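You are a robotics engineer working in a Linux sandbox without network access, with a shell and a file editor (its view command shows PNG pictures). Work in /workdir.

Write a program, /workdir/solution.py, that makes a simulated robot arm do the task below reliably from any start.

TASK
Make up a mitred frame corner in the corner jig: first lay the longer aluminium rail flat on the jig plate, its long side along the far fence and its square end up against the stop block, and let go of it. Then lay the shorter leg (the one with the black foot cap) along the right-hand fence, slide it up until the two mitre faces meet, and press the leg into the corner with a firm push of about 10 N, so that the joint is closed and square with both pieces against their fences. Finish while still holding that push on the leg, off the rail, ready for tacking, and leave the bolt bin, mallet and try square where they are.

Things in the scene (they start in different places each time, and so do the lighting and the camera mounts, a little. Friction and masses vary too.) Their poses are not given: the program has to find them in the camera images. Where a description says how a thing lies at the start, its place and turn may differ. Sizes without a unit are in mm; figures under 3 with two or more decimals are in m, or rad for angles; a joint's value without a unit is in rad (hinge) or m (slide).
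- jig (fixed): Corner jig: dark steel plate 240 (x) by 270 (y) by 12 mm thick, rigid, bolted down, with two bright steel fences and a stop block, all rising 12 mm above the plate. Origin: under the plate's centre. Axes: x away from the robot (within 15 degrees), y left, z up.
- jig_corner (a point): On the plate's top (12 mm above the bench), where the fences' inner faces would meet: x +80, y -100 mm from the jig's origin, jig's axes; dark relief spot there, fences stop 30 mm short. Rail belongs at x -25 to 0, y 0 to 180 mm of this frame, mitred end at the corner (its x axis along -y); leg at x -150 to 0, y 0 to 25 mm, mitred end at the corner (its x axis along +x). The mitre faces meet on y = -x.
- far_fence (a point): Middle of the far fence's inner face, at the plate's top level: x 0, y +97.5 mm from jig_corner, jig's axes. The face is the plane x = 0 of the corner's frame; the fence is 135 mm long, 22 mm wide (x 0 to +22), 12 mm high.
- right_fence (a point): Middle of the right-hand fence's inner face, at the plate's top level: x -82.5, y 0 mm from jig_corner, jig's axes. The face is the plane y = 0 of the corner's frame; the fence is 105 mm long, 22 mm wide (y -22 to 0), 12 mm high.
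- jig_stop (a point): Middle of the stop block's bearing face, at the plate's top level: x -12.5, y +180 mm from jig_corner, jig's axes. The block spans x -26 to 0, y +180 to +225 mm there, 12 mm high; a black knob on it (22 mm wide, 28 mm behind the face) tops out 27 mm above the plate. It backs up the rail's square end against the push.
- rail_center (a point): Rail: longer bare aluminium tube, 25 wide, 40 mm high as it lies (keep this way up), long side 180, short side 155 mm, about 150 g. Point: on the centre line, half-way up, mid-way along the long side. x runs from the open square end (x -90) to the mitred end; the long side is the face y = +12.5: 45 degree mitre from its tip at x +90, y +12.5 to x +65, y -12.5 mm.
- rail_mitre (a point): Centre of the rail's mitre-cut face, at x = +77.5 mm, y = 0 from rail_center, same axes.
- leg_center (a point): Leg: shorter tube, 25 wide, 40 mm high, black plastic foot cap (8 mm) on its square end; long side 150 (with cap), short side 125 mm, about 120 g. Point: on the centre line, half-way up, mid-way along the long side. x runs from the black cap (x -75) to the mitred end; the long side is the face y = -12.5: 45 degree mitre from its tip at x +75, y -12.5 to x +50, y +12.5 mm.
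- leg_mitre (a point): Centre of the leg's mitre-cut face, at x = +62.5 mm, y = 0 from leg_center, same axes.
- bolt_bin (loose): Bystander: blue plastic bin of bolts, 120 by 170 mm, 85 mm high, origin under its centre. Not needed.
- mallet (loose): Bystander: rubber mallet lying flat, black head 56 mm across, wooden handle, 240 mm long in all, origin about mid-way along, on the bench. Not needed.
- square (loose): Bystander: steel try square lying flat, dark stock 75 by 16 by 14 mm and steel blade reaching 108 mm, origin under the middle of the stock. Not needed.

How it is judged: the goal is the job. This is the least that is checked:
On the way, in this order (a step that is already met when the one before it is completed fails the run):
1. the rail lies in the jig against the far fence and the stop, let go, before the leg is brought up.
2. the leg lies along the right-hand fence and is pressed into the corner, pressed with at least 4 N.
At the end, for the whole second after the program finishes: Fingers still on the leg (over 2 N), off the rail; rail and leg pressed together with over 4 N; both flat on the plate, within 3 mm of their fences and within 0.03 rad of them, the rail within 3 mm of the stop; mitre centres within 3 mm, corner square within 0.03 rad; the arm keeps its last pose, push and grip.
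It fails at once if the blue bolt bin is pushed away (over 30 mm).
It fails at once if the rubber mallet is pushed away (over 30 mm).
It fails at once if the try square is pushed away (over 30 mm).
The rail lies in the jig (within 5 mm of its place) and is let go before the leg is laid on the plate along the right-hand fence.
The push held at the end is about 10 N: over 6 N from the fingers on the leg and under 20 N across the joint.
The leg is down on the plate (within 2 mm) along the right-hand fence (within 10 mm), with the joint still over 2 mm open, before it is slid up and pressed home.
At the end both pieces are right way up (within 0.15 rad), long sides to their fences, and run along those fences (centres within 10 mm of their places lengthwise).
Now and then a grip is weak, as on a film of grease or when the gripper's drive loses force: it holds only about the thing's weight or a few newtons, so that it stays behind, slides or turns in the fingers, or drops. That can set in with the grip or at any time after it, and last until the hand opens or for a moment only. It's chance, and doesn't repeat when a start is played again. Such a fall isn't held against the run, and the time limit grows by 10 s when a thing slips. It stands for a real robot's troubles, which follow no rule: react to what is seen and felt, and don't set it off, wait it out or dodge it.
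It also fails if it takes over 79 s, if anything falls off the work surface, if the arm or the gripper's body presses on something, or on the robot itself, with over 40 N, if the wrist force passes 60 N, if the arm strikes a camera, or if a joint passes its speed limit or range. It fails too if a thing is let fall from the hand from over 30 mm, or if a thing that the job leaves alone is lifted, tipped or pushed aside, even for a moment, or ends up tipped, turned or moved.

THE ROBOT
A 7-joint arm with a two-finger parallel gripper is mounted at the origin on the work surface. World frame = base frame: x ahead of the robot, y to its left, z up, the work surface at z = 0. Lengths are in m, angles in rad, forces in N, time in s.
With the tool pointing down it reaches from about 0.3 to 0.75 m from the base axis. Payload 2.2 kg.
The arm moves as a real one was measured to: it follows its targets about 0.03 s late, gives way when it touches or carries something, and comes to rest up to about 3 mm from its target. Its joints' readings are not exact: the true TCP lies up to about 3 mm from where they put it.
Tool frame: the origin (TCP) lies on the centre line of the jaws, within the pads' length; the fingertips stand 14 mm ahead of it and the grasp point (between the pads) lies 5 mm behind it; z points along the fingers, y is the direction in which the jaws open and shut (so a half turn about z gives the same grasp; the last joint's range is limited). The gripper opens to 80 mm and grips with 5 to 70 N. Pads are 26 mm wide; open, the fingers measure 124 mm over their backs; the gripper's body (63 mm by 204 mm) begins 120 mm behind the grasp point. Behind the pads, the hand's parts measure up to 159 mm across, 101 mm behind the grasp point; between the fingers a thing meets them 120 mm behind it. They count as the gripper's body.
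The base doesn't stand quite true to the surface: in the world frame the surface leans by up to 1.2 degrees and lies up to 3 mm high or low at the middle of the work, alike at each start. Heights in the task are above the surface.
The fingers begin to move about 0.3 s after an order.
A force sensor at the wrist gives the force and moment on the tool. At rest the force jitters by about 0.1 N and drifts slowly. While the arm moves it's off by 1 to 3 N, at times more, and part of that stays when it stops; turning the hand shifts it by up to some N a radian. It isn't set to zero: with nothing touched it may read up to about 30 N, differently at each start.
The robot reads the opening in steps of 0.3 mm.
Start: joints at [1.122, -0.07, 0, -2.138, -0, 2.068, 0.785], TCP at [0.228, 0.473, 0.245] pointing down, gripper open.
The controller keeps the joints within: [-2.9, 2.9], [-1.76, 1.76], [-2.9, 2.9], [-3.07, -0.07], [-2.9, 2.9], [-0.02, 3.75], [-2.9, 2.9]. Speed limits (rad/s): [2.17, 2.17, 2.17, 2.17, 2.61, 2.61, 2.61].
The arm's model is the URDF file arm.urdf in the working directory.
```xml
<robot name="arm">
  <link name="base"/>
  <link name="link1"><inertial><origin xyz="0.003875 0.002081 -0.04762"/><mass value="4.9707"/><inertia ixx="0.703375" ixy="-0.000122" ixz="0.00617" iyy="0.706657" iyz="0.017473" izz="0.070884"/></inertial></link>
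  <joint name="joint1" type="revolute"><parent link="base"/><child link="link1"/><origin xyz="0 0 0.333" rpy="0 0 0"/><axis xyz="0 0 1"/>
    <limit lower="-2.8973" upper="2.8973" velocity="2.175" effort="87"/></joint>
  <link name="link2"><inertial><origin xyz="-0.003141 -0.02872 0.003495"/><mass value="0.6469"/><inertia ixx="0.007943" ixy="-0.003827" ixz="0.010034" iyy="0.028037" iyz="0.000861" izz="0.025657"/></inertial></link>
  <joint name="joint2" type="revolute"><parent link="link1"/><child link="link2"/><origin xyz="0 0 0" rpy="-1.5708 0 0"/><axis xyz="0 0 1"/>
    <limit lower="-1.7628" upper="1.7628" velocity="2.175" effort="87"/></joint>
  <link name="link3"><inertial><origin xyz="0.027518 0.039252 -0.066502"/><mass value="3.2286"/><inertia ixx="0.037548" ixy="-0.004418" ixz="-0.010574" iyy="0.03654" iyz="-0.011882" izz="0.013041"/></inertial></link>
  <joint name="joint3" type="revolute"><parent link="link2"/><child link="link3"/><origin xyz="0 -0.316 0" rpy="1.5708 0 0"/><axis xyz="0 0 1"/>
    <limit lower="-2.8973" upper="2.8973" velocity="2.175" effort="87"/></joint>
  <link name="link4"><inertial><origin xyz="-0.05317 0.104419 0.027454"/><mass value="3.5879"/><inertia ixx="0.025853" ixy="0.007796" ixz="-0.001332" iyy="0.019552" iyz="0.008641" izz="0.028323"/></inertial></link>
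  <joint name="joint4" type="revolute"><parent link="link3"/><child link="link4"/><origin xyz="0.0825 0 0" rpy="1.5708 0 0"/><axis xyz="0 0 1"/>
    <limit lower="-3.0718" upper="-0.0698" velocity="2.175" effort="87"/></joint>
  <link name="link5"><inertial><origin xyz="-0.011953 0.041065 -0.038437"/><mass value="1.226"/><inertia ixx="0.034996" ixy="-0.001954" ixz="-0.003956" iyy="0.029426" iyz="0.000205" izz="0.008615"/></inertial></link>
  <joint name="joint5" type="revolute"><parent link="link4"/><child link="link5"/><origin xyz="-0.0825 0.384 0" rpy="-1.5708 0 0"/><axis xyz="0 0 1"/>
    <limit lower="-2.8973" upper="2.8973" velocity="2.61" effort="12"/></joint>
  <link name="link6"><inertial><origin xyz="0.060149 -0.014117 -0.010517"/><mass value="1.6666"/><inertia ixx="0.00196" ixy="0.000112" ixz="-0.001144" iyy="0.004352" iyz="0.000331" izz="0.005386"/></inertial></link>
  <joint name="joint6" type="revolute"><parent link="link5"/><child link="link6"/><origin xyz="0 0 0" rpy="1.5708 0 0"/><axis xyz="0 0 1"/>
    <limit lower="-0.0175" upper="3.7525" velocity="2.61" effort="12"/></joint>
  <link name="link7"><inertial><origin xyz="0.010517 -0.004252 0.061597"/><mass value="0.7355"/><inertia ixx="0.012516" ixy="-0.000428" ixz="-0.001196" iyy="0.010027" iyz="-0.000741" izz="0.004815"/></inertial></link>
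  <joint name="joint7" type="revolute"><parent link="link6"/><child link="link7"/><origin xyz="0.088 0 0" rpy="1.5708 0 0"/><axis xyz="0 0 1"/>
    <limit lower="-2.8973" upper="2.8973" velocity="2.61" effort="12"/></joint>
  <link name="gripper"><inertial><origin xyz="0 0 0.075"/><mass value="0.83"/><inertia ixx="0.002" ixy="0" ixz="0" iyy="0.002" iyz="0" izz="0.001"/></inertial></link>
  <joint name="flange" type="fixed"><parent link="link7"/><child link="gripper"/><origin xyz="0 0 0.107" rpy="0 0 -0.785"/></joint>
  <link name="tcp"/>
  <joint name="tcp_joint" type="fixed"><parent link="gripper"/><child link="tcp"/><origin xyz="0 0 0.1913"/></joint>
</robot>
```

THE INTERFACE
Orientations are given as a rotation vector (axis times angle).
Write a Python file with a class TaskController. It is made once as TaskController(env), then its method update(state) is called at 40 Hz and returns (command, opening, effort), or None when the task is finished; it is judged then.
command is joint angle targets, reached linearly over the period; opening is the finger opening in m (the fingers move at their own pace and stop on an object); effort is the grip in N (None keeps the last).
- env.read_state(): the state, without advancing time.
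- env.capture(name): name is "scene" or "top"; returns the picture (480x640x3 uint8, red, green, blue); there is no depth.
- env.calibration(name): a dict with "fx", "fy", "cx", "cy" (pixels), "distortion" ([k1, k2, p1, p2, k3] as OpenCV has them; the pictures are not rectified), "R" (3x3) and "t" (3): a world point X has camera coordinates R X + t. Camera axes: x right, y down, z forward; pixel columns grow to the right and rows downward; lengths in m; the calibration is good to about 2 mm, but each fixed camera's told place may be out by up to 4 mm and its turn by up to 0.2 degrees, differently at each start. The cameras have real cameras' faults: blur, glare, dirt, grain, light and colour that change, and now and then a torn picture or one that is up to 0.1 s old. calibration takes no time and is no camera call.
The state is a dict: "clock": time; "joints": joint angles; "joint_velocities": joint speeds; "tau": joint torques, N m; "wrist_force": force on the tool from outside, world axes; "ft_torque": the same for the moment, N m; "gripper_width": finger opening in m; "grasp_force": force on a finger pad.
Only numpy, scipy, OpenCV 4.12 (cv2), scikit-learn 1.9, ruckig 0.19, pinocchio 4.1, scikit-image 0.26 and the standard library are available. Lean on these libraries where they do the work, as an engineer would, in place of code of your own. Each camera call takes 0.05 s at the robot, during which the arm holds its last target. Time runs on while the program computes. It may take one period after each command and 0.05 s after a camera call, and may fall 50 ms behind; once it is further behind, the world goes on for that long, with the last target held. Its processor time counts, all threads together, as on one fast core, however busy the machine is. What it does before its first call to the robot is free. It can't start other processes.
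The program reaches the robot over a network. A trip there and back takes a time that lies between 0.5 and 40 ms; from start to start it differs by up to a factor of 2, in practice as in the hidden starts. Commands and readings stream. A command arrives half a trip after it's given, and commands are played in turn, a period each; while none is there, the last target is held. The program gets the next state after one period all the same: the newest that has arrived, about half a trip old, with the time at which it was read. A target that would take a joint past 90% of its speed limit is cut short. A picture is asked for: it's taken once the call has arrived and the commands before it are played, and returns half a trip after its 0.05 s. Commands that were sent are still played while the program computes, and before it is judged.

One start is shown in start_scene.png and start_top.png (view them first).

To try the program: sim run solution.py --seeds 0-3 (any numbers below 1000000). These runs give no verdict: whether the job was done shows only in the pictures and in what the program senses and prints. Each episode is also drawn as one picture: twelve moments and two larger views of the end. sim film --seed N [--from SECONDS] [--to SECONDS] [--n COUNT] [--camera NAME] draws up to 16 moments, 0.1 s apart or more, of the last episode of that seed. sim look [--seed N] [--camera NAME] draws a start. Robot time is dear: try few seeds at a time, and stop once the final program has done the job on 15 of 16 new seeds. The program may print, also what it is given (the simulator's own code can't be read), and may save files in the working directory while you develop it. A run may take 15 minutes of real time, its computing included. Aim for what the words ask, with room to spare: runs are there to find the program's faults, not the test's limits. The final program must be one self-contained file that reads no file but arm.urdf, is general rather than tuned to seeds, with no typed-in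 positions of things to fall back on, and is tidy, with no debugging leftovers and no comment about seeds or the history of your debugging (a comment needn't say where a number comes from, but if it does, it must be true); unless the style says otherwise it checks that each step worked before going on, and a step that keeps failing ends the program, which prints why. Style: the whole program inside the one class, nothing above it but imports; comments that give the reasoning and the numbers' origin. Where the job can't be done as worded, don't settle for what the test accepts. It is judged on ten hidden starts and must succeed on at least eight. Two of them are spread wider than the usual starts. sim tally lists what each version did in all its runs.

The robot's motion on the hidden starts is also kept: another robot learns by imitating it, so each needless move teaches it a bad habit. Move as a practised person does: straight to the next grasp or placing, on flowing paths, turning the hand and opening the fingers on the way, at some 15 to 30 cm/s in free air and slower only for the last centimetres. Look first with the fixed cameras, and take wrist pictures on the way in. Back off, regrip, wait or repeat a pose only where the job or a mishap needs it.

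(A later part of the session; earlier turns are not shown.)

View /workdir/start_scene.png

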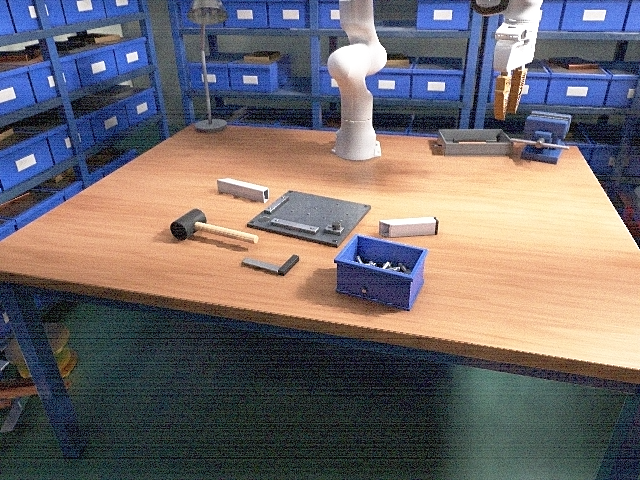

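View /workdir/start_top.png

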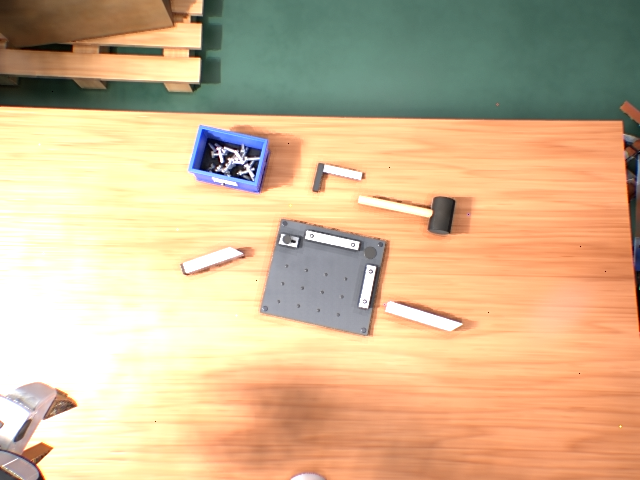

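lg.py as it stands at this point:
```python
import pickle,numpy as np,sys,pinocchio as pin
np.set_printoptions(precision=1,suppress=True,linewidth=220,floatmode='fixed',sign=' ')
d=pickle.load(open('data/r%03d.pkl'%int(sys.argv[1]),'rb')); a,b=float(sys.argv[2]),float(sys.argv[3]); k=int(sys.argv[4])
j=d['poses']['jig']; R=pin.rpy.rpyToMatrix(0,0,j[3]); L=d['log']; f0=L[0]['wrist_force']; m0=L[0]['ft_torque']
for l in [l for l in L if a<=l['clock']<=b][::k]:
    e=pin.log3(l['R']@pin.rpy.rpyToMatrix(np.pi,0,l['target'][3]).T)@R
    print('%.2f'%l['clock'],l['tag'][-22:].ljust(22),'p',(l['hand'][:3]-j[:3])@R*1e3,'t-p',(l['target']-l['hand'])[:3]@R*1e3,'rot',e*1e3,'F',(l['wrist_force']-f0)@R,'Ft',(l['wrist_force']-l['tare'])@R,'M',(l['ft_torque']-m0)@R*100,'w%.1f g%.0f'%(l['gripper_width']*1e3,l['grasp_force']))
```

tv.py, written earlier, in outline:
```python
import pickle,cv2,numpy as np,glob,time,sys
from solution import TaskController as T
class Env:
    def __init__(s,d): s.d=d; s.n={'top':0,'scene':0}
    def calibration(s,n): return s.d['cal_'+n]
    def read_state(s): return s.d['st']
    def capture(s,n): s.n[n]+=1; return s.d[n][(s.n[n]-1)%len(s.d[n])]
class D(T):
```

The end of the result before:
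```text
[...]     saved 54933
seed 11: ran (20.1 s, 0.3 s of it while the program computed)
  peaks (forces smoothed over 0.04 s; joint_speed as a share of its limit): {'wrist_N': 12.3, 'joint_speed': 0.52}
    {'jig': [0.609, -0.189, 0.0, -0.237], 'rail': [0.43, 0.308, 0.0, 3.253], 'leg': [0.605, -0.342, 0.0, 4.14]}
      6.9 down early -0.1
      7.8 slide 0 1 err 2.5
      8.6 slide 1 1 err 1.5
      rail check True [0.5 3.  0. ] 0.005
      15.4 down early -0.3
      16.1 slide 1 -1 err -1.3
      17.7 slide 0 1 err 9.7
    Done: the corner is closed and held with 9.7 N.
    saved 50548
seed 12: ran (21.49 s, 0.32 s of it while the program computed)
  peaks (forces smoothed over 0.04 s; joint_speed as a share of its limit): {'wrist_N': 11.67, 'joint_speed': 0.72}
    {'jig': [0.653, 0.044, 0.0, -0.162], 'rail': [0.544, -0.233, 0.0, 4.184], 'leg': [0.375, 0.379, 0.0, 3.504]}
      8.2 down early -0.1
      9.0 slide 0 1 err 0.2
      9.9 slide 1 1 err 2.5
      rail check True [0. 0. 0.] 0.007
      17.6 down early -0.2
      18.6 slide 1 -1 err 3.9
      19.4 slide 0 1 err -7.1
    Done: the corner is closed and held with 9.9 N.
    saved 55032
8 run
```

```bash
cd /workdir; python3 lg.py 128699 11 12.6 2; python3 lg.py 23465 3.4 4.7 2; python3 lg.py 54933 7.6 8.6 2; sim film --seed 9 --from 11.4 --to 24 --n 16 --camera scene; cat > pv.py <<'E'
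import pickle,cv2,numpy as np,sys
d=pickle.load(open('data/r%03d.pkl'%int(sys.argv[1]),'rb'))
P=d['pics']; looks=[]; i=0
while i<len(P):
    j=i
    while j<len(P) and P[j][0]=='top': j+=1
    k=j
    while k<len(P) and P[k][0]=='scene': k+=1
    looks.append((P[i][1],P[j][1])); i=k
looks.append((d['end']['top'],d['end']['scene']))
t=[np.vstack([a[180:400,170:510],b[130:290,150:490]])[:,:,::-1] for a,b in looks]
while len(t)%3: t.append(t[0]*0)
cv2.imwrite('pics/z.png',cv2.resize(np.vstack([np.hstack(t[i:i+3]) for i in range(0,len(t),3)]),None,fx=1.8,fy=1.8,interpolation=cv2.INTER_CUBIC))
E
python3 pv.py 128699
```

View /workdir/pics/z.png

```text
11.01 lose_on_arrival/follow p [-136.0 -156.6   59.3] t-p [  1.2  -0.6 -10.9] rot [ 3.1  1.9 -0.1] F [-0.3 -0.5 -0.3] Ft [-0.4 -0.9  1.9] M [-12.3   3.1  12.0] w56.1 g0
11.06 lose_on_arrival/follow p [-135.7 -156.5   52.9] t-p [ 0.9 -0.7 -9.4] rot [ 3.2  2.2 -0.3] F [-1.0  0.7 -0.7] Ft [-1.2  0.3  1.5] M [-9.4  2.1 12.5] w56.1 g0
11.11 lose_on_arrival/follow p [-135.6 -156.4   46.7] t-p [ 0.8 -0.8 -7.4] rot [ 3.3  2.4 -0.2] F [-0.2  0.9  0.9] Ft [-0.4  0.6  3.1] M [-8.8  2.3 11.8] w56.1 g0
11.16 lose_on_arrival/follow p [-135.5 -156.5   41.4] t-p [ 0.7 -0.7 -5.1] rot [ 3.0  2.2 -0.3] F [-1.0 -0.8 -0.3] Ft [-1.2 -1.2  1.9] M [-9.8  3.0 12.6] w56.1 g0
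11.21 lose_on_arrival/follow p [-135.4 -156.7   37.1] t-p [ 0.6 -0.5 -2.8] rot [ 2.6  1.8 -0.3] F [-0.3 -0.7 -1.5] Ft [-0.4 -1.0  0.7] M [-10.4   3.1  12.7] w56.1 g0
11.26 lose_on_arrival/follow p [-135.4 -156.8   34.2] t-p [ 0.5 -0.4 -0.7] rot [ 2.3  1.5 -0.3] F [ 0.5 -0.7 -1.1] Ft [ 0.3 -1.0  1.1] M [-11.3   2.2  12.0] w56.1 g0
11.31 lose_on_arrival/follow p [-135.3 -156.8   32.5] t-p [ 0.5 -0.4  0.6] rot [ 2.0  1.2 -0.3] F [-0.6 -0.7 -0.8] Ft [-0.7 -1.0  1.4] M [-11.2   3.8  13.7] w56.1 g0
11.36 lose_on_arrival/follow p [-135.2 -156.9   31.9] t-p [ 0.4 -0.3  1.1] rot [ 1.8  0.9 -0.3] F [-0.6 -0.7 -0.6] Ft [-0.7 -1.1  1.6] M [-10.2   2.9  12.3] w56.1 g0
11.59 it_leg/pick/await_grip p [-135.1 -157.0   32.0] t-p [ 0.3 -0.2  1.0] rot [ 1.6  0.6 -0.3] F [-0.6 -0.5 -0.2] Ft [-0.8 -0.8  2.0] M [-9.9  2.7 13.0] w43.7 g0
11.64 it_leg/pick/await_grip p [-135.1 -157.0   32.0] t-p [ 0.3 -0.2  1.0] rot [ 1.6  0.6 -0.3] F [-0.5 -0.5 -0.0] Ft [-0.6 -0.8  2.2] M [-11.5   1.4  12.7] w38.6 g0
11.69 it_leg/pick/await_grip p [-135.1 -157.0   32.0] t-p [ 0.3 -0.2  1.0] rot [ 1.6  0.6 -0.3] F [-0.4 -0.5 -0.1] Ft [-0.6 -0.9  2.1] M [-10.4   2.3  13.3] w33.6 g0
11.74 it_leg/pick/await_grip p [-135.0 -157.1   32.0] t-p [ 0.2 -0.1  1.0] rot [ 1.4  0.5 -0.3] F [-0.3 -0.4 -0.2] Ft [-0.5 -0.8  2.0] M [-8.2  0.4 10.3] w28.6 g0
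11.79 it_leg/pick/await_grip p [-135.0 -157.1   32.1] t-p [ 0.2 -0.1  0.9] rot [ 1.3  0.3 -0.4] F [-0.8 -0.1  0.1] Ft [-1.0 -0.4  2.3] M [-12.0   8.5  13.9] w23.9 g17
11.84 it_leg/pick/await_grip p [-135.0 -157.1   32.1] t-p [ 0.2 -0.1  0.9] rot [ 1.2  0.4 -0.4] F [-0.7 -0.4 -0.3] Ft [-0.8 -0.8  1.9] M [-10.0   5.1  13.3] w22.8 g45
11.89 t_leg/lay/carry/follow p [-135.0 -157.1   32.1] t-p [ 0.2 -0.1  1.0] rot [ 1.2  0.4 -0.4] F [-0.6 -0.4 -0.0] Ft [-0.7 -0.7  2.2] M [-7.7  5.6 12.8] w22.8 g45
11.94 t_leg/lay/carry/follow p [-135.0 -157.1   32.1] t-p [ 0.2 -0.1  1.3] rot [ 1.2  0.3 -0.4] F [-0.5 -0.4 -0.2] Ft [-0.6 -0.8  2.0] M [-9.4  6.8 11.3] w22.8 g45
11.99 t_leg/lay/carry/follow p [-135.0 -157.1   32.1] t-p [ 0.2 -0.1  2.3] rot [ 1.2  0.4 -0.4] F [-0.5 -0.6 -0.3] Ft [-0.6 -0.9  1.9] M [-10.3   3.0  13.2] w23.9 g14
12.04 t_leg/lay/carry/follow p [-135.0 -157.2   32.1] t-p [ 0.2 -0.0  7.9] rot [ 1.2  0.3 -0.7] F [-0.6 -0.7 -0.8] Ft [-0.7 -1.0  1.4] M [-10.1   2.8  13.7] w24.5 g7
12.09 t_leg/lay/carry/follow p [-134.8 -157.3   32.6] t-p [  0.0   0.2  13.6] rot [ 0.7 -0.4 -2.6] F [-1.1  0.1 -2.5] Ft [-1.2 -0.2 -0.3] M [-4.4  9.2 12.7] w24.5 g7
12.14 t_leg/lay/carry/follow p [-134.3 -157.6   35.3] t-p [-0.4  0.9 17.8] rot [-0.4 -1.8 -7.8] F [-1.0  0.5 -3.4] Ft [-1.1  0.2 -1.2] M [-4.9  6.0 11.2] w24.5 g7
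12.19 t_leg/lay/carry/follow p [-133.9 -157.9   41.0] t-p [-0.7  1.7 19.6] rot [ -1.5  -2.9 -17.1] F [-1.2 -1.2 -3.7] Ft [-1.3 -1.6 -1.5] M [-7.9  5.0 10.6] w24.2 g7
12.24 t_leg/lay/carry/follow p [-133.6 -157.8   49.5] t-p [-0.9  2.7 18.9] rot [ -2.5  -3.3 -28.0] F [-0.2 -2.1 -2.0] Ft [-0.3 -2.5  0.2] M [-14.6   2.7  10.1] w22.8 g7
12.29 recover/release        p [-133.4 -157.4   59.4] t-p [-0.9  2.7 11.9] rot [ -3.1  -3.6 -27.0] F [-0.3 -1.4  0.3] Ft [-0.4 -1.8  2.5] M [-15.7   1.6   9.7] w15.1 g0
12.34 recover/release        p [-133.4 -156.5   69.4] t-p [-0.8  1.2 -0.2] rot [-3.2 -3.7 -8.0] F [-0.3  0.4  1.2] Ft [-0.5  0.1  3.4] M [-9.2  5.7 15.4] w6.0 g0
12.39 recover/release        p [-133.7 -155.4   76.5] t-p [-0.3 -0.4 -9.4] rot [-2.4 -3.0  0.5] F [ 0.0  0.8  4.3] Ft [-0.1  0.5  6.5] M [-5.1 -2.8 12.6] w2.0 g0
12.44 recover/release        p [-134.1 -154.9   77.6] t-p [  0.3  -1.3 -12.7] rot [-1.3 -1.5  0.7] F [-0.6 -0.3  3.9] Ft [-0.7 -0.6  6.1] M [-15.0  -4.1  11.4] w0.7 g0
12.49 recover/release        p [-135.1 -154.4   73.0] t-p [  1.4  -2.3 -10.3] rot [ 1.3  1.9  0.3] F [-0.7  0.1  1.3] Ft [-0.9 -0.2  3.5] M [-5.4  6.5 12.0] w0.3 g0
12.54 recover/release        p [-135.5 -154.5   66.0] t-p [ 2.0 -2.7 -5.5] rot [ 2.9  4.1 -0.2] F [-0.3 -0.5 -0.4] Ft [-0.4 -0.9  1.8] M [-4.9  6.6 11.3] w0.3 g0
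12.59 recover/release        p [-135.1 -155.2   59.7] t-p [ 1.7 -2.2 -0.3] rot [ 2.4  3.5 -0.9] F [-0.2 -0.0 -2.1] Ft [-0.3 -0.4  0.1] M [-7.9  5.7 11.3] w0.3 g0
3.42 lose_on_arrival/follow p [-149.0  421.4   40.4] t-p [ 0.4  0.9 -4.2] rot [-0.9  2.3 -0.6] F [-0.3 -0.4  0.4] Ft [-0.3 -0.4  0.5] M [ 13.8   7.0 -65.7] w56.1 g0
3.47 lose_on_arrival/follow p [-148.9  421.5   36.6] t-p [ 0.3  0.8 -2.2] rot [-0.7  1.9 -0.6] F [ 0.2 -1.0 -0.0] Ft [ 0.3 -1.0  0.1] M [ 14.5   5.8 -65.6] w56.1 g0
3.52 lose_on_arrival/follow p [-148.8  421.5   33.9] t-p [ 0.2  0.8 -0.5] rot [-0.5  1.5 -0.5] F [ 0.8 -1.6 -1.5] Ft [ 0.8 -1.6 -1.4] M [ 14.2   6.0 -65.6] w56.1 g0
3.57 lose_on_arrival/follow p [-148.7  421.6   32.4] t-p [ 0.1  0.7  0.7] rot [-0.3  1.2 -0.5] F [ 0.0 -1.5 -0.8] Ft [ 0.0 -1.5 -0.7] M [ 14.5   6.3 -65.7] w56.1 g0
3.62 lose_on_arrival/follow p [-148.7  421.7   32.0] t-p [ 0.0  0.6  1.0] rot [-0.1  0.9 -0.5] F [ 0.1 -1.2 -0.3] Ft [ 0.2 -1.2 -0.2] M [ 13.8   7.0 -64.2] w56.1 g0
3.67 t_rail/pick/await_grip p [-148.6  421.7   32.1] t-p [-0.0  0.6  0.9] rot [ 0.0  0.8 -0.5] F [ 0.1 -1.1  0.1] Ft [ 0.1 -1.1  0.2] M [ 14.6   5.3 -65.0] w56.1 g0
3.72 t_rail/pick/await_grip p [-148.6  421.8   32.1] t-p [-0.1  0.6  0.9] rot [ 0.0  0.7 -0.5] F [ 0.0 -1.1 -0.1] Ft [ 0.0 -1.1  0.0] M [ 14.4   6.6 -65.4] w54.4 g0
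3.77 t_rail/pick/await_grip p [-148.6  421.8   32.1] t-p [-0.1  0.6  0.9] rot [ 0.0  0.7 -0.5] F [ 0.1 -1.2  0.3] Ft [ 0.1 -1.2  0.4] M [ 14.4   6.3 -65.7] w50.4 g0
3.82 t_rail/pick/await_grip p [-148.6  421.8   32.1] t-p [-0.1  0.6  0.9] rot [ 0.0  0.7 -0.5] F [ 0.1 -1.2  0.0] Ft [ 0.1 -1.2  0.1] M [ 12.6   7.1 -65.0] w46.0 g0
3.87 t_rail/pick/await_grip p [-148.6  421.8   32.1] t-p [-0.1  0.6  0.9] rot [ 0.0  0.7 -0.5] F [ 0.1 -1.1 -0.1] Ft [ 0.1 -1.1 -0.0] M [ 13.7   6.1 -65.2] w41.0 g0
3.92 t_rail/pick/await_grip p [-148.6  421.8   32.1] t-p [-0.1  0.6  0.9] rot [ 0.0  0.7 -0.5] F [ 0.2 -1.1  0.1] Ft [ 0.2 -1.1  0.2] M [ 14.2   6.4 -65.3] w36.3 g0
3.97 t_rail/pick/await_grip p [-148.6  421.8   32.1] t-p [-0.1  0.6  0.9] rot [ 0.0  0.7 -0.5] F [ 0.0 -1.1  0.1] Ft [ 0.0 -1.1  0.2] M [ 13.3   6.0 -64.9] w31.2 g0
4.02 t_rail/pick/await_grip p [-148.6  421.8   32.1] t-p [-0.1  0.6  0.9] rot [ 0.0  0.7 -0.5] F [ 0.2 -1.2 -0.0] Ft [ 0.2 -1.2  0.1] M [ 13.3   6.3 -63.8] w26.2 g0
4.07 t_rail/pick/await_grip p [-148.5  421.8   32.1] t-p [-0.1  0.5  0.9] rot [ 0.1  0.6 -0.5] F [ 0.0 -1.1 -0.6] Ft [ 0.0 -1.2 -0.5] M [ 12.8  10.3 -66.1] w22.8 g45
4.12 _rail/lay/carry/follow p [-148.5  421.8   32.1] t-p [-0.1  0.5  0.9] rot [ 0.1  0.6 -0.5] F [ 0.1 -1.2 -0.7] Ft [ 0.1 -1.2 -0.6] M [ 11.7   7.4 -65.2] w22.8 g45
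4.17 _rail/lay/carry/follow p [-148.5  421.8   32.1] t-p [-0.1  0.5  1.1] rot [ 0.1  0.6 -0.5] F [-0.0 -1.1 -0.4] Ft [-0.0 -1.1 -0.3] M [ 10.6   8.6 -65.6] w22.8 g45
4.22 _rail/lay/carry/follow p [-148.5  421.8   32.1] t-p [-0.1  0.5  1.7] rot [ 0.1  0.6 -0.5] F [ 0.1 -1.3 -0.3] Ft [ 0.1 -1.3 -0.2] M [ 11.5   9.4 -66.0] w22.8 g45
4.27 _rail/lay/carry/follow p [-148.5  421.8   32.1] t-p [-0.1  0.5  3.1] rot [ 0.1  0.6 -0.5] F [ 0.2 -1.1 -0.2] Ft [ 0.2 -1.1 -0.1] M [ 13.9   7.2 -64.2] w23.9 g14
4.32 _rail/lay/carry/follow p [-148.5  421.8   32.3] t-p [-0.1  0.3  9.2] rot [ 0.3  0.3 -1.4] F [-0.3 -1.5 -0.7] Ft [-0.3 -1.5 -0.6] M [  2.9  19.6 -64.9] w24.5 g4
4.37 _rail/lay/carry/follow p [-148.1  422.1   33.5] t-p [-0.3 -0.5 14.8] rot [ 1.3 -0.9 -4.8] F [ 0.3 -0.3 -2.1] Ft [ 0.3 -0.3 -2.0] M [  6.5  14.3 -65.6] w24.9 g3
4.42 _rail/lay/carry/follow p [-147.6  422.5   37.5] t-p [-0.4 -1.9 18.1] rot [  2.5  -2.3 -12.3] F [-1.1 -0.1 -3.0] Ft [-1.1 -0.1 -2.9] M [  9.1  14.6 -65.6] w24.5 g3
4.47 _rail/lay/carry/follow p [-147.3  422.6   44.8] t-p [ 0.0 -3.9 18.3] rot [  3.4  -3.2 -21.7] F [-0.1 -0.5 -2.3] Ft [-0.1 -0.5 -2.2] M [ 14.4  15.0 -67.6] w24.5 g3
4.52 _rail/lay/carry/follow p [-146.9  422.0   54.4] t-p [ 0.8 -6.3 16.1] rot [  3.8  -3.6 -32.2] F [-1.3 -1.9 -0.6] Ft [-1.3 -1.9 -0.5] M [  6.9  24.6 -66.0] w21.2 g0
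4.57 recover/release        p [-146.3  420.4   64.8] t-p [ 0.0 -3.7  3.9] rot [  3.7  -3.8 -15.2] F [ 0.1 -0.6  1.1] Ft [ 0.1 -0.6  1.2] M [ 24.5  12.3 -67.5] w11.4 g0
4.62 recover/release        p [-145.3  417.7   73.5] t-p [-1.0 -0.1 -6.6] rot [ 3.3 -3.2 -0.7] F [ 0.7 -1.1  4.0] Ft [ 0.7 -1.1  4.1] M [  9.3  -0.6 -60.3] w4.0 g0
4.67 recover/release        p [-144.7  415.5   76.8] t-p [ -1.7   3.1 -11.7] rot [ 2.4 -1.9 -2.9] F [ 0.7 -2.8  5.1] Ft [ 0.7 -2.8  5.2] M [ -5.3  -3.3 -68.0] w1.3 g0
7.61 _rail/lay/carry/follow p [-23.6  86.8  72.9] t-p [ 1.7 -0.2 -4.3] rot [ 4.7 -0.9 10.7] F [ 1.1  0.7 -0.4] Ft [ 1.2  0.6 -0.4] M [  86.7   45.3 -113.0] w22.8 g45
7.66 _rail/lay/carry/follow p [-23.4  87.3  69.4] t-p [ 1.8 -0.3 -3.9] rot [ 4.5  1.9  4.7] F [ 1.5 -0.5 -1.3] Ft [ 1.5 -0.5 -1.2] M [  83.7   54.3 -113.0] w22.8 g45
7.71 _rail/lay/carry/follow p [-23.2  87.3  65.6] t-p [ 1.7 -0.3 -2.9] rot [ 4.4  3.4  1.0] F [ 0.5 -0.4 -1.0] Ft [ 0.6 -0.5 -0.9] M [  82.3   55.6 -112.9] w22.8 g45
7.76 _rail/lay/carry/follow p [-22.8  87.3  62.1] t-p [ 1.3 -0.3 -1.9] rot [ 4.3  2.9 -0.4] F [ 0.3 -0.5 -1.1] Ft [ 0.3 -0.6 -1.1] M [  80.4   58.5 -112.2] w22.8 g45
7.81 /touch_down/touch_down p [-22.5  87.3  59.3] t-p [ 1.0 -0.3 -1.3] rot [ 4.2  2.0 -0.5] F [ 1.0  0.3 -1.7] Ft [-0.2  0.0 -0.2] M [  80.5   52.0 -111.7] w22.8 g45
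7.86 /touch_down/touch_down p [-22.3  87.3  57.0] t-p [ 0.8 -0.3 -1.1] rot [ 4.2  1.7 -0.5] F [ 0.7 -0.2 -1.2] Ft [-0.2 -0.8 -0.2] M [  82.1   54.1 -111.0] w22.8 g45
7.91 /touch_down/touch_down p [-22.3  87.3  55.3] t-p [ 0.8 -0.3 -1.0] rot [ 4.2  1.7 -0.5] F [ 0.2 -1.1  0.5] Ft [-0.8 -1.8  1.3] M [  88.8   62.5 -110.5] w22.8 g45
7.96 /touch_down/touch_down p [-22.0  87.3  54.4] t-p [ 0.5 -0.3 -1.6] rot [ 4.2  1.1 -0.6] F [ 0.1 -0.9  1.3] Ft [-0.8 -1.6  2.2] M [  88.9   65.3 -108.8] w22.8 g45
8.01 /touch_down/touch_down p [-21.9  87.3  53.9] t-p [ 0.4 -0.3 -2.4] rot [ 4.3  0.7 -0.6] F [ 0.2 -1.0  1.7] Ft [-0.9 -1.1  2.6] M [  86.8   63.5 -108.8] w22.8 g45
8.06 /touch_down/touch_down p [-21.8  87.3  53.4] t-p [ 0.3 -0.3 -2.9] rot [ 4.3  0.6 -0.6] F [ 0.2 -1.0  2.2] Ft [-0.7 -1.1  3.1] M [  85.7   61.2 -110.1] w22.8 g45
8.11 recover/carry/follow   p [-21.8  87.3  52.7] t-p [ 0.3 -0.3 -2.1] rot [ 4.3  0.4 -0.6] F [-0.0 -0.6  2.9] Ft [-0.9 -0.7  3.8] M [  84.4   58.5 -110.9] w22.8 g45
8.16 recover/carry/follow   p [-21.7  87.3  51.8] t-p [ 0.2 -0.3 -0.9] rot [ 4.3  0.1 -0.6] F [ 0.1 -0.5  2.6] Ft [-0.8 -0.5  3.5] M [  83.0   61.1 -110.4] w22.8 g45
8.21 recover/carry/follow   p [-21.6  87.2  51.4] t-p [ 0.1 -0.2  0.5] rot [ 4.2 -0.1 -0.7] F [ 0.1 -1.0  2.5] Ft [-0.8 -1.1  3.4] M [  87.7   67.7 -109.0] w22.8 g45
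8.26 recover/carry/follow   p [-21.5  87.2  51.5] t-p [-0.0 -0.2  2.3] rot [ 4.2 -0.3 -0.7] F [-0.2 -0.3  2.5] Ft [-1.1 -0.3  3.4] M [ 100.3   78.6 -104.6] w22.8 g45
8.31 recover/carry/follow   p [-21.3  87.3  51.9] t-p [-0.2 -0.3  4.9] rot [ 4.3 -1.0 -0.7] F [ 0.3  0.0  1.0] Ft [-0.6 -0.0  1.9] M [ 102.9   68.0 -109.1] w22.8 g45
8.36 recover/carry/follow   p [-20.9  87.3  52.7] t-p [-0.6 -0.3  7.7] rot [ 4.4 -2.0 -0.6] F [ 0.4  0.3 -1.7] Ft [-0.5  0.2 -0.8] M [  83.0   54.4 -112.6] w22.8 g45
8.41 recover/carry/follow   p [-20.7  87.3  54.4] t-p [-1.2 -0.2 10.0] rot [ 4.4 -2.8 -0.6] F [-0.1  0.0 -2.4] Ft [-1.0 -0.0 -1.5] M [  81.6   54.1 -112.3] w22.8 g45
8.46 recover/carry/follow   p [-20.7  87.4  57.6] t-p [-2.1  0.1 10.8] rot [ 4.5 -3.2 -0.5] F [ 1.2 -0.3 -3.1] Ft [ 0.3 -0.3 -2.2] M [  81.1   52.4 -110.9] w22.8 g45
8.51 recover/carry/follow   p [-20.8  87.4  62.4] t-p [-3.8  0.6  9.9] rot [ 4.5 -3.4 -0.4] F [ 2.0 -0.9 -2.4] Ft [ 1.1 -0.9 -1.5] M [  80.0   51.8 -110.2] w22.8 g45
8.56 recover/carry/follow   p [-21.3  87.7  68.0] t-p [-6.2  1.4  7.6] rot [ 4.5 -3.2 -0.4] F [ 0.9 -0.5 -1.7] Ft [-0.0 -0.6 -0.7] M [  76.7   43.9 -112.0] w22.8 g45
picture: /workdir/pics/part_1_9.png
```

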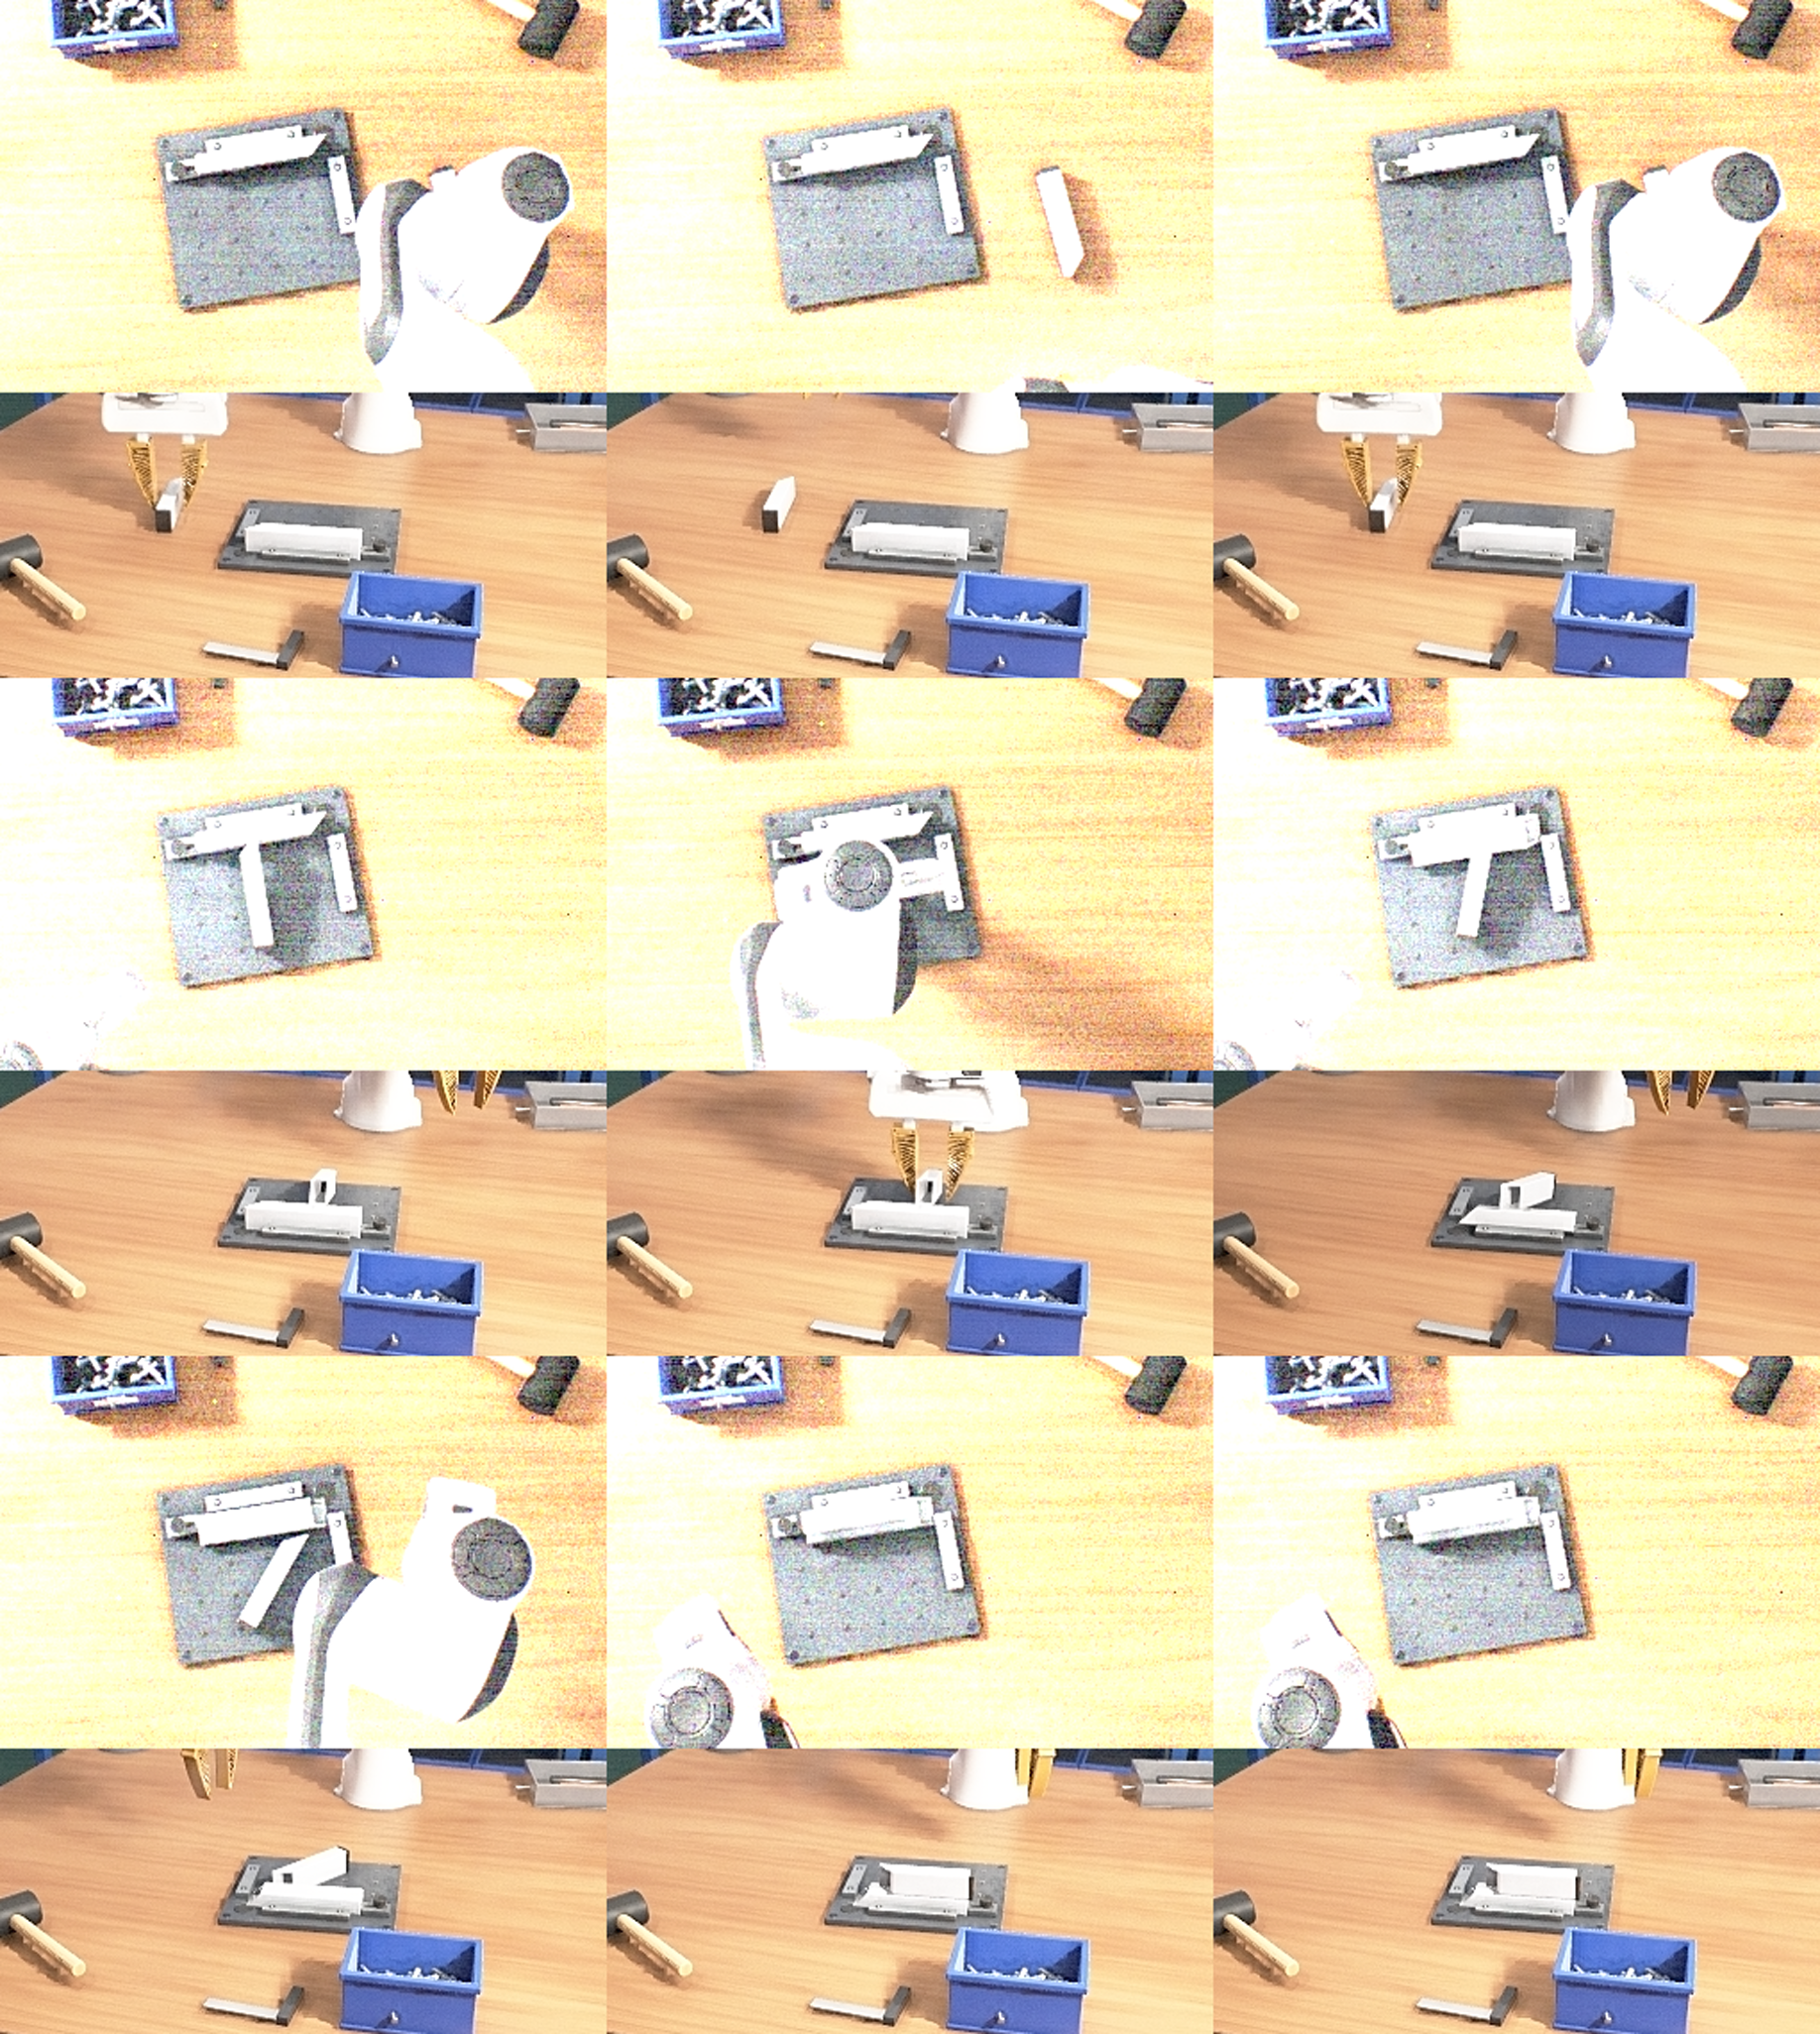

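```bash
cd /workdir; cat > rp.py <<'E'
import pickle,cv2,numpy as np,sys
from tv import *
d=pickle.load(open('data/r128699.pkl','rb'))
V=D(Env(d)); V.pk=[]; V._survey(); print(V.poses)
V.poses['rail']=V._seat('rail')
P=d['pics']; d['top']=[p for _,p in P[2:5]]; d['scene']=[p for _,p in P[5:8]]
L=d['log']; 
for a,b in zip(L,L[1:]):
    if b['clock']-a['clock']>.15: print(a['clock'],a['tag'],b['tag'],a['target'])
l=[a for a,b in zip(L,L[1:]) if b['clock']-a['clock']>.3 and a['clock']>13][0]; V.joints=l['qc']; V.pk=[]
v=V._look(); print(V._find_tubes(v,['leg']),V.poses['leg'],V.pk)
cv2.imwrite('pics/z.png',np.hstack([x.metal*127+127 for x in v]))
E
python3 rp.py; python3 lg.py 128699 16.5 21.3 6
```

```text
{'bin': array([0.761, 0.196, 0.   , 0.108]), 'jig': array([ 0.577, -0.088,  0.   ,  0.136]), 'mallet': array([ 0.723, -0.407,  0.   ,  0.997]), 'rail': array([0.489, 0.421, 0.   , 4.835]), 'leg': array([ 0.459, -0.264,  0.   ,  3.344])}
0.0 fit_rail/pick/close_on_arrival/follow fit_rail/pick/close_on_arrival/follow [0.226 0.473 0.245 1.122]
11.3833 fit_leg/pick fit_leg/pick/await_grip [ 0.464 -0.263  0.033  0.202]
14.5667 recover fit_leg/pick/close_on_arrival/follow [ 0.251 -0.258  0.16  -0.035]
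17.275 fit_leg/pick fit_leg/pick/await_grip [ 0.464 -0.26   0.033  0.198]
25.4 recover fit_leg/pick/close_on_arrival/follow [0.297 0.203 0.16  3.876]
28.2917 fit_leg/pick fit_leg/pick/await_grip [0.46  0.009 0.045 3.277]
49.675 recover fit_rail/pick/close_on_arrival/follow [0.297 0.203 0.16  3.876]
56.9083 recover fit_rail/pick/close_on_arrival/follow [ 0.442 -0.187  0.16   1.364]
64.7583 recover  [0.332 0.14  0.16  2.048]
True [ 0.458 -0.261  0.     3.339] [np.float32(2.5268075), np.float32(0.69837224)]
16.50 lose_on_arrival/follow p [-139.4 -153.5   68.5] t-p [ 3.5 -1.1  0.1] rot [-0.5  0.2 -4.2] F [ 0.4 -0.6 -0.6] Ft [ 0.3 -0.9  1.6] M [-11.7 -10.8  13.6] w56.1 g0
16.65 lose_on_arrival/follow p [-134.8 -154.8   67.2] t-p [ 0.2 -0.0 -1.3] rot [-1.3 -1.0 -2.3] F [-0.1 -0.7 -0.2] Ft [-0.2 -1.0  2.0] M [-11.0  -1.7  12.6] w56.1 g0
16.80 lose_on_arrival/follow p [-135.5 -154.3   64.7] t-p [ 1.0 -0.6 -8.6] rot [ 1.0  2.0 -2.2] F [-0.8 -0.4  1.1] Ft [-1.0 -0.8  3.3] M [-7.4  4.6 12.2] w56.1 g0
16.95 lose_on_arrival/follow p [-135.5 -154.3   51.8] t-p [ 0.9 -0.6 -9.0] rot [ 1.8  3.0 -2.2] F [-1.2 -0.2 -1.0] Ft [-1.4 -0.5  1.2] M [-11.0   3.5  12.2] w56.1 g0
17.10 lose_on_arrival/follow p [-135.4 -154.4   37.1] t-p [ 0.8 -0.5 -2.7] rot [ 1.6  2.6 -2.2] F [-0.4 -0.4 -0.7] Ft [-0.5 -0.8  1.5] M [-10.2   3.3  13.2] w56.1 g0
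17.25 lose_on_arrival/follow p [-135.1 -154.6   32.0] t-p [ 0.5 -0.2  1.0] rot [ 0.9  1.5 -2.2] F [-0.6 -0.3 -0.6] Ft [-0.7 -0.7  1.6] M [-10.6   3.1  12.8] w56.1 g0
17.57 it_leg/pick/await_grip p [-135.0 -154.7   32.0] t-p [ 0.4 -0.1  1.0] rot [ 0.7  1.3 -2.2] F [-0.5 -0.6 -0.2] Ft [-0.6 -1.0  2.0] M [-10.7   2.8  11.9] w34.6 g0
17.73 it_leg/pick/await_grip p [-134.9 -154.8   32.1] t-p [ 0.3  0.0  0.9] rot [ 0.4  1.0 -2.1] F [-0.5 -0.6 -0.1] Ft [-0.6 -1.0  2.1] M [-13.9   4.9  12.2] w22.2 g45
17.88 t_leg/lay/carry/follow p [-134.9 -154.8   32.1] t-p [ 0.3  0.0  2.3] rot [ 0.4  1.0 -2.1] F [-0.4 -0.6 -0.2] Ft [-0.5 -1.0  1.9] M [-15.3   3.7  13.0] w22.2 g45
18.02 t_leg/lay/carry/follow p [-134.5 -155.1   33.2] t-p [-0.0  0.7 10.5] rot [-0.6 -0.3 -9.0] F [ 0.0 -0.5 -2.5] Ft [-0.1 -0.8 -0.3] M [-10.4   2.2  12.7] w22.2 g45
18.18 t_leg/lay/carry/follow p [-133.7 -154.9   45.8] t-p [-0.4  3.4 16.3] rot [ -1.8  -1.9 -39.6] F [-2.6 -0.1 -3.3] Ft [-2.7 -0.4 -1.1] M [-14.5   4.1  10.9] w22.2 g45
18.32 t_leg/lay/carry/follow p [-132.3 -150.7   69.1] t-p [-0.6  6.7 12.8] rot [ -2.1  -1.9 -87.2] F [-1.9 -0.4 -0.0] Ft [-2.1 -0.7  2.2] M [-17.9  -1.0   9.1] w22.2 g45
18.48 t_leg/lay/carry/follow p [-130.9 -140.7   87.7] t-p [-0.2  8.1  7.2] rot [  -2.3   -0.3 -118.5] F [-1.5 -2.0  0.1] Ft [-1.6 -2.3  2.3] M [-12.3   0.2   8.0] w22.2 g45
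18.62 t_leg/lay/carry/follow p [-129.2 -127.9   97.0] t-p [ 0.1  8.0  1.1] rot [  -2.3    0.7 -126.2] F [-0.8 -1.1 -0.6] Ft [-1.0 -1.5  1.6] M [-6.0 -1.3  6.7] w22.2 g45
18.77 t_leg/lay/carry/follow p [-128.1 -114.5   96.6] t-p [ 1.0  7.4  1.6] rot [  -0.4    4.7 -126.0] F [-1.1 -1.8 -1.3] Ft [-1.3 -2.2  0.9] M [-2.2  1.1  2.1] w22.2 g45
18.93 t_leg/lay/carry/follow p [-125.6 -102.2   96.2] t-p [ 0.4  7.9  1.9] rot [  -1.4    3.5 -125.9] F [ 0.7  1.5 -1.2] Ft [ 0.6  1.1  0.9] M [-3.0 -4.0 -1.0] w22.2 g45
19.07 t_leg/lay/carry/follow p [-123.8  -89.2   96.7] t-p [ 0.6  7.7  1.4] rot [  -1.7    3.6 -125.8] F [-0.2 -1.0 -1.4] Ft [-0.3 -1.3  0.8] M [ 1.6 -0.8 -4.0] w22.2 g45
19.23 t_leg/lay/carry/follow p [-121.7  -76.6   96.5] t-p [ 0.6  7.8  1.6] rot [  -2.1    3.3 -125.7] F [-2.8 -1.3 -1.3] Ft [-3.0 -1.6  0.8] M [ 3.7  0.3 -6.7] w22.2 g45
19.38 t_leg/lay/carry/follow p [-119.6  -63.9   96.6] t-p [ 0.5  7.8  1.6] rot [  -2.5    3.1 -125.7] F [-0.9 -0.7 -0.7] Ft [-1.0 -1.0  1.5] M [  5.3   1.0 -11.7] w22.2 g45
19.52 t_leg/lay/carry/follow p [-117.6  -51.1   96.7] t-p [ 0.5  7.8  1.4] rot [  -2.8    2.8 -125.6] F [ 0.4  0.1 -1.9] Ft [ 0.2 -0.2  0.3] M [  6.9   3.4 -14.9] w22.2 g45
19.68 t_leg/lay/carry/follow p [-115.6  -38.4   96.6] t-p [ 0.5  7.9  1.5] rot [  -3.1    2.6 -125.5] F [ 0.3  0.1 -1.5] Ft [ 0.1 -0.3  0.7] M [  8.8   6.5 -17.1] w22.2 g45
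19.82 t_leg/lay/carry/follow p [-113.6  -25.6   96.7] t-p [ 0.5  7.9  1.4] rot [  -3.4    2.4 -125.5] F [ 0.5  1.1 -0.6] Ft [ 0.4  0.8  1.6] M [  8.9   9.2 -18.6] w22.2 g45
19.98 t_leg/lay/carry/follow p [-111.6  -12.9   96.7] t-p [ 0.5  7.9  1.4] rot [  -3.6    2.3 -125.4] F [-1.6  0.6 -0.2] Ft [-1.7  0.2  2.0] M [  9.7  11.8 -20.6] w22.2 g45
20.12 t_leg/lay/carry/follow p [-109.7   -0.2   96.7] t-p [ 0.4  7.3  1.4] rot [  -3.8    2.2 -114.6] F [ 0.3  1.6 -2.3] Ft [ 0.2  1.3 -0.1] M [ 10.9  13.5 -18.9] w22.2 g45
20.27 t_leg/lay/carry/follow p [-108.0   11.2   96.7] t-p [ 0.2  5.0  1.4] rot [ -3.9   2.2 -79.4] F [-0.3  0.8 -2.0] Ft [-0.5  0.4  0.2] M [ 13.2  16.0 -18.8] w22.2 g45
20.43 t_leg/lay/carry/follow p [-107.0   18.5   96.7] t-p [-0.2  2.0  1.4] rot [ -2.9   1.8 -32.8] F [ 0.3  1.2 -1.0] Ft [ 0.2  0.9  1.1] M [ 13.6  17.6 -16.3] w22.2 g45
20.57 t_leg/lay/carry/follow p [-106.6   20.8   96.7] t-p [-0.4  0.7  0.7] rot [-2.0  1.5 -6.3] F [-0.7  0.7 -1.4] Ft [-0.8  0.3  0.8] M [ 10.0  18.0 -17.8] w22.2 g45
20.73 t_leg/lay/carry/follow p [-107.1   20.9   95.9] t-p [ 0.1  0.6 -5.5] rot [-1.8  1.1 -1.9] F [-0.6  0.5 -1.0] Ft [-0.7  0.2  1.2] M [  8.2  18.7 -18.5] w22.2 g45
20.88 t_leg/lay/carry/follow p [-108.2   21.3   87.4] t-p [  1.2   0.2 -10.1] rot [-1.5  1.8 -1.9] F [-1.0  1.0  0.0] Ft [-1.1  0.6  2.2] M [  8.7  21.4 -18.2] w22.2 g45
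21.02 t_leg/lay/carry/follow p [-106.3   20.6   73.8] t-p [-0.7  0.9 -8.4] rot [-2.9 -3.0 -1.7] F [-3.3  0.1  7.9] Ft [-3.5 -0.3 10.1] M [ 24.1  51.6 -13.2] w22.2 g45
21.18 recover/carry/follow   p [-106.7   20.3   67.6] t-p [-0.3  1.2 -7.5] rot [-2.8 -3.5 -1.7] F [-5.8  0.7 11.2] Ft [-5.3  0.2 12.1] M [ 22.2  74.7 -14.7] w22.2 g45
[ WARN:0@1.010] global loadsave.cpp:1063 imwrite_ Unsupported depth image for selected encoder is fallbacked to CV_8U.
```

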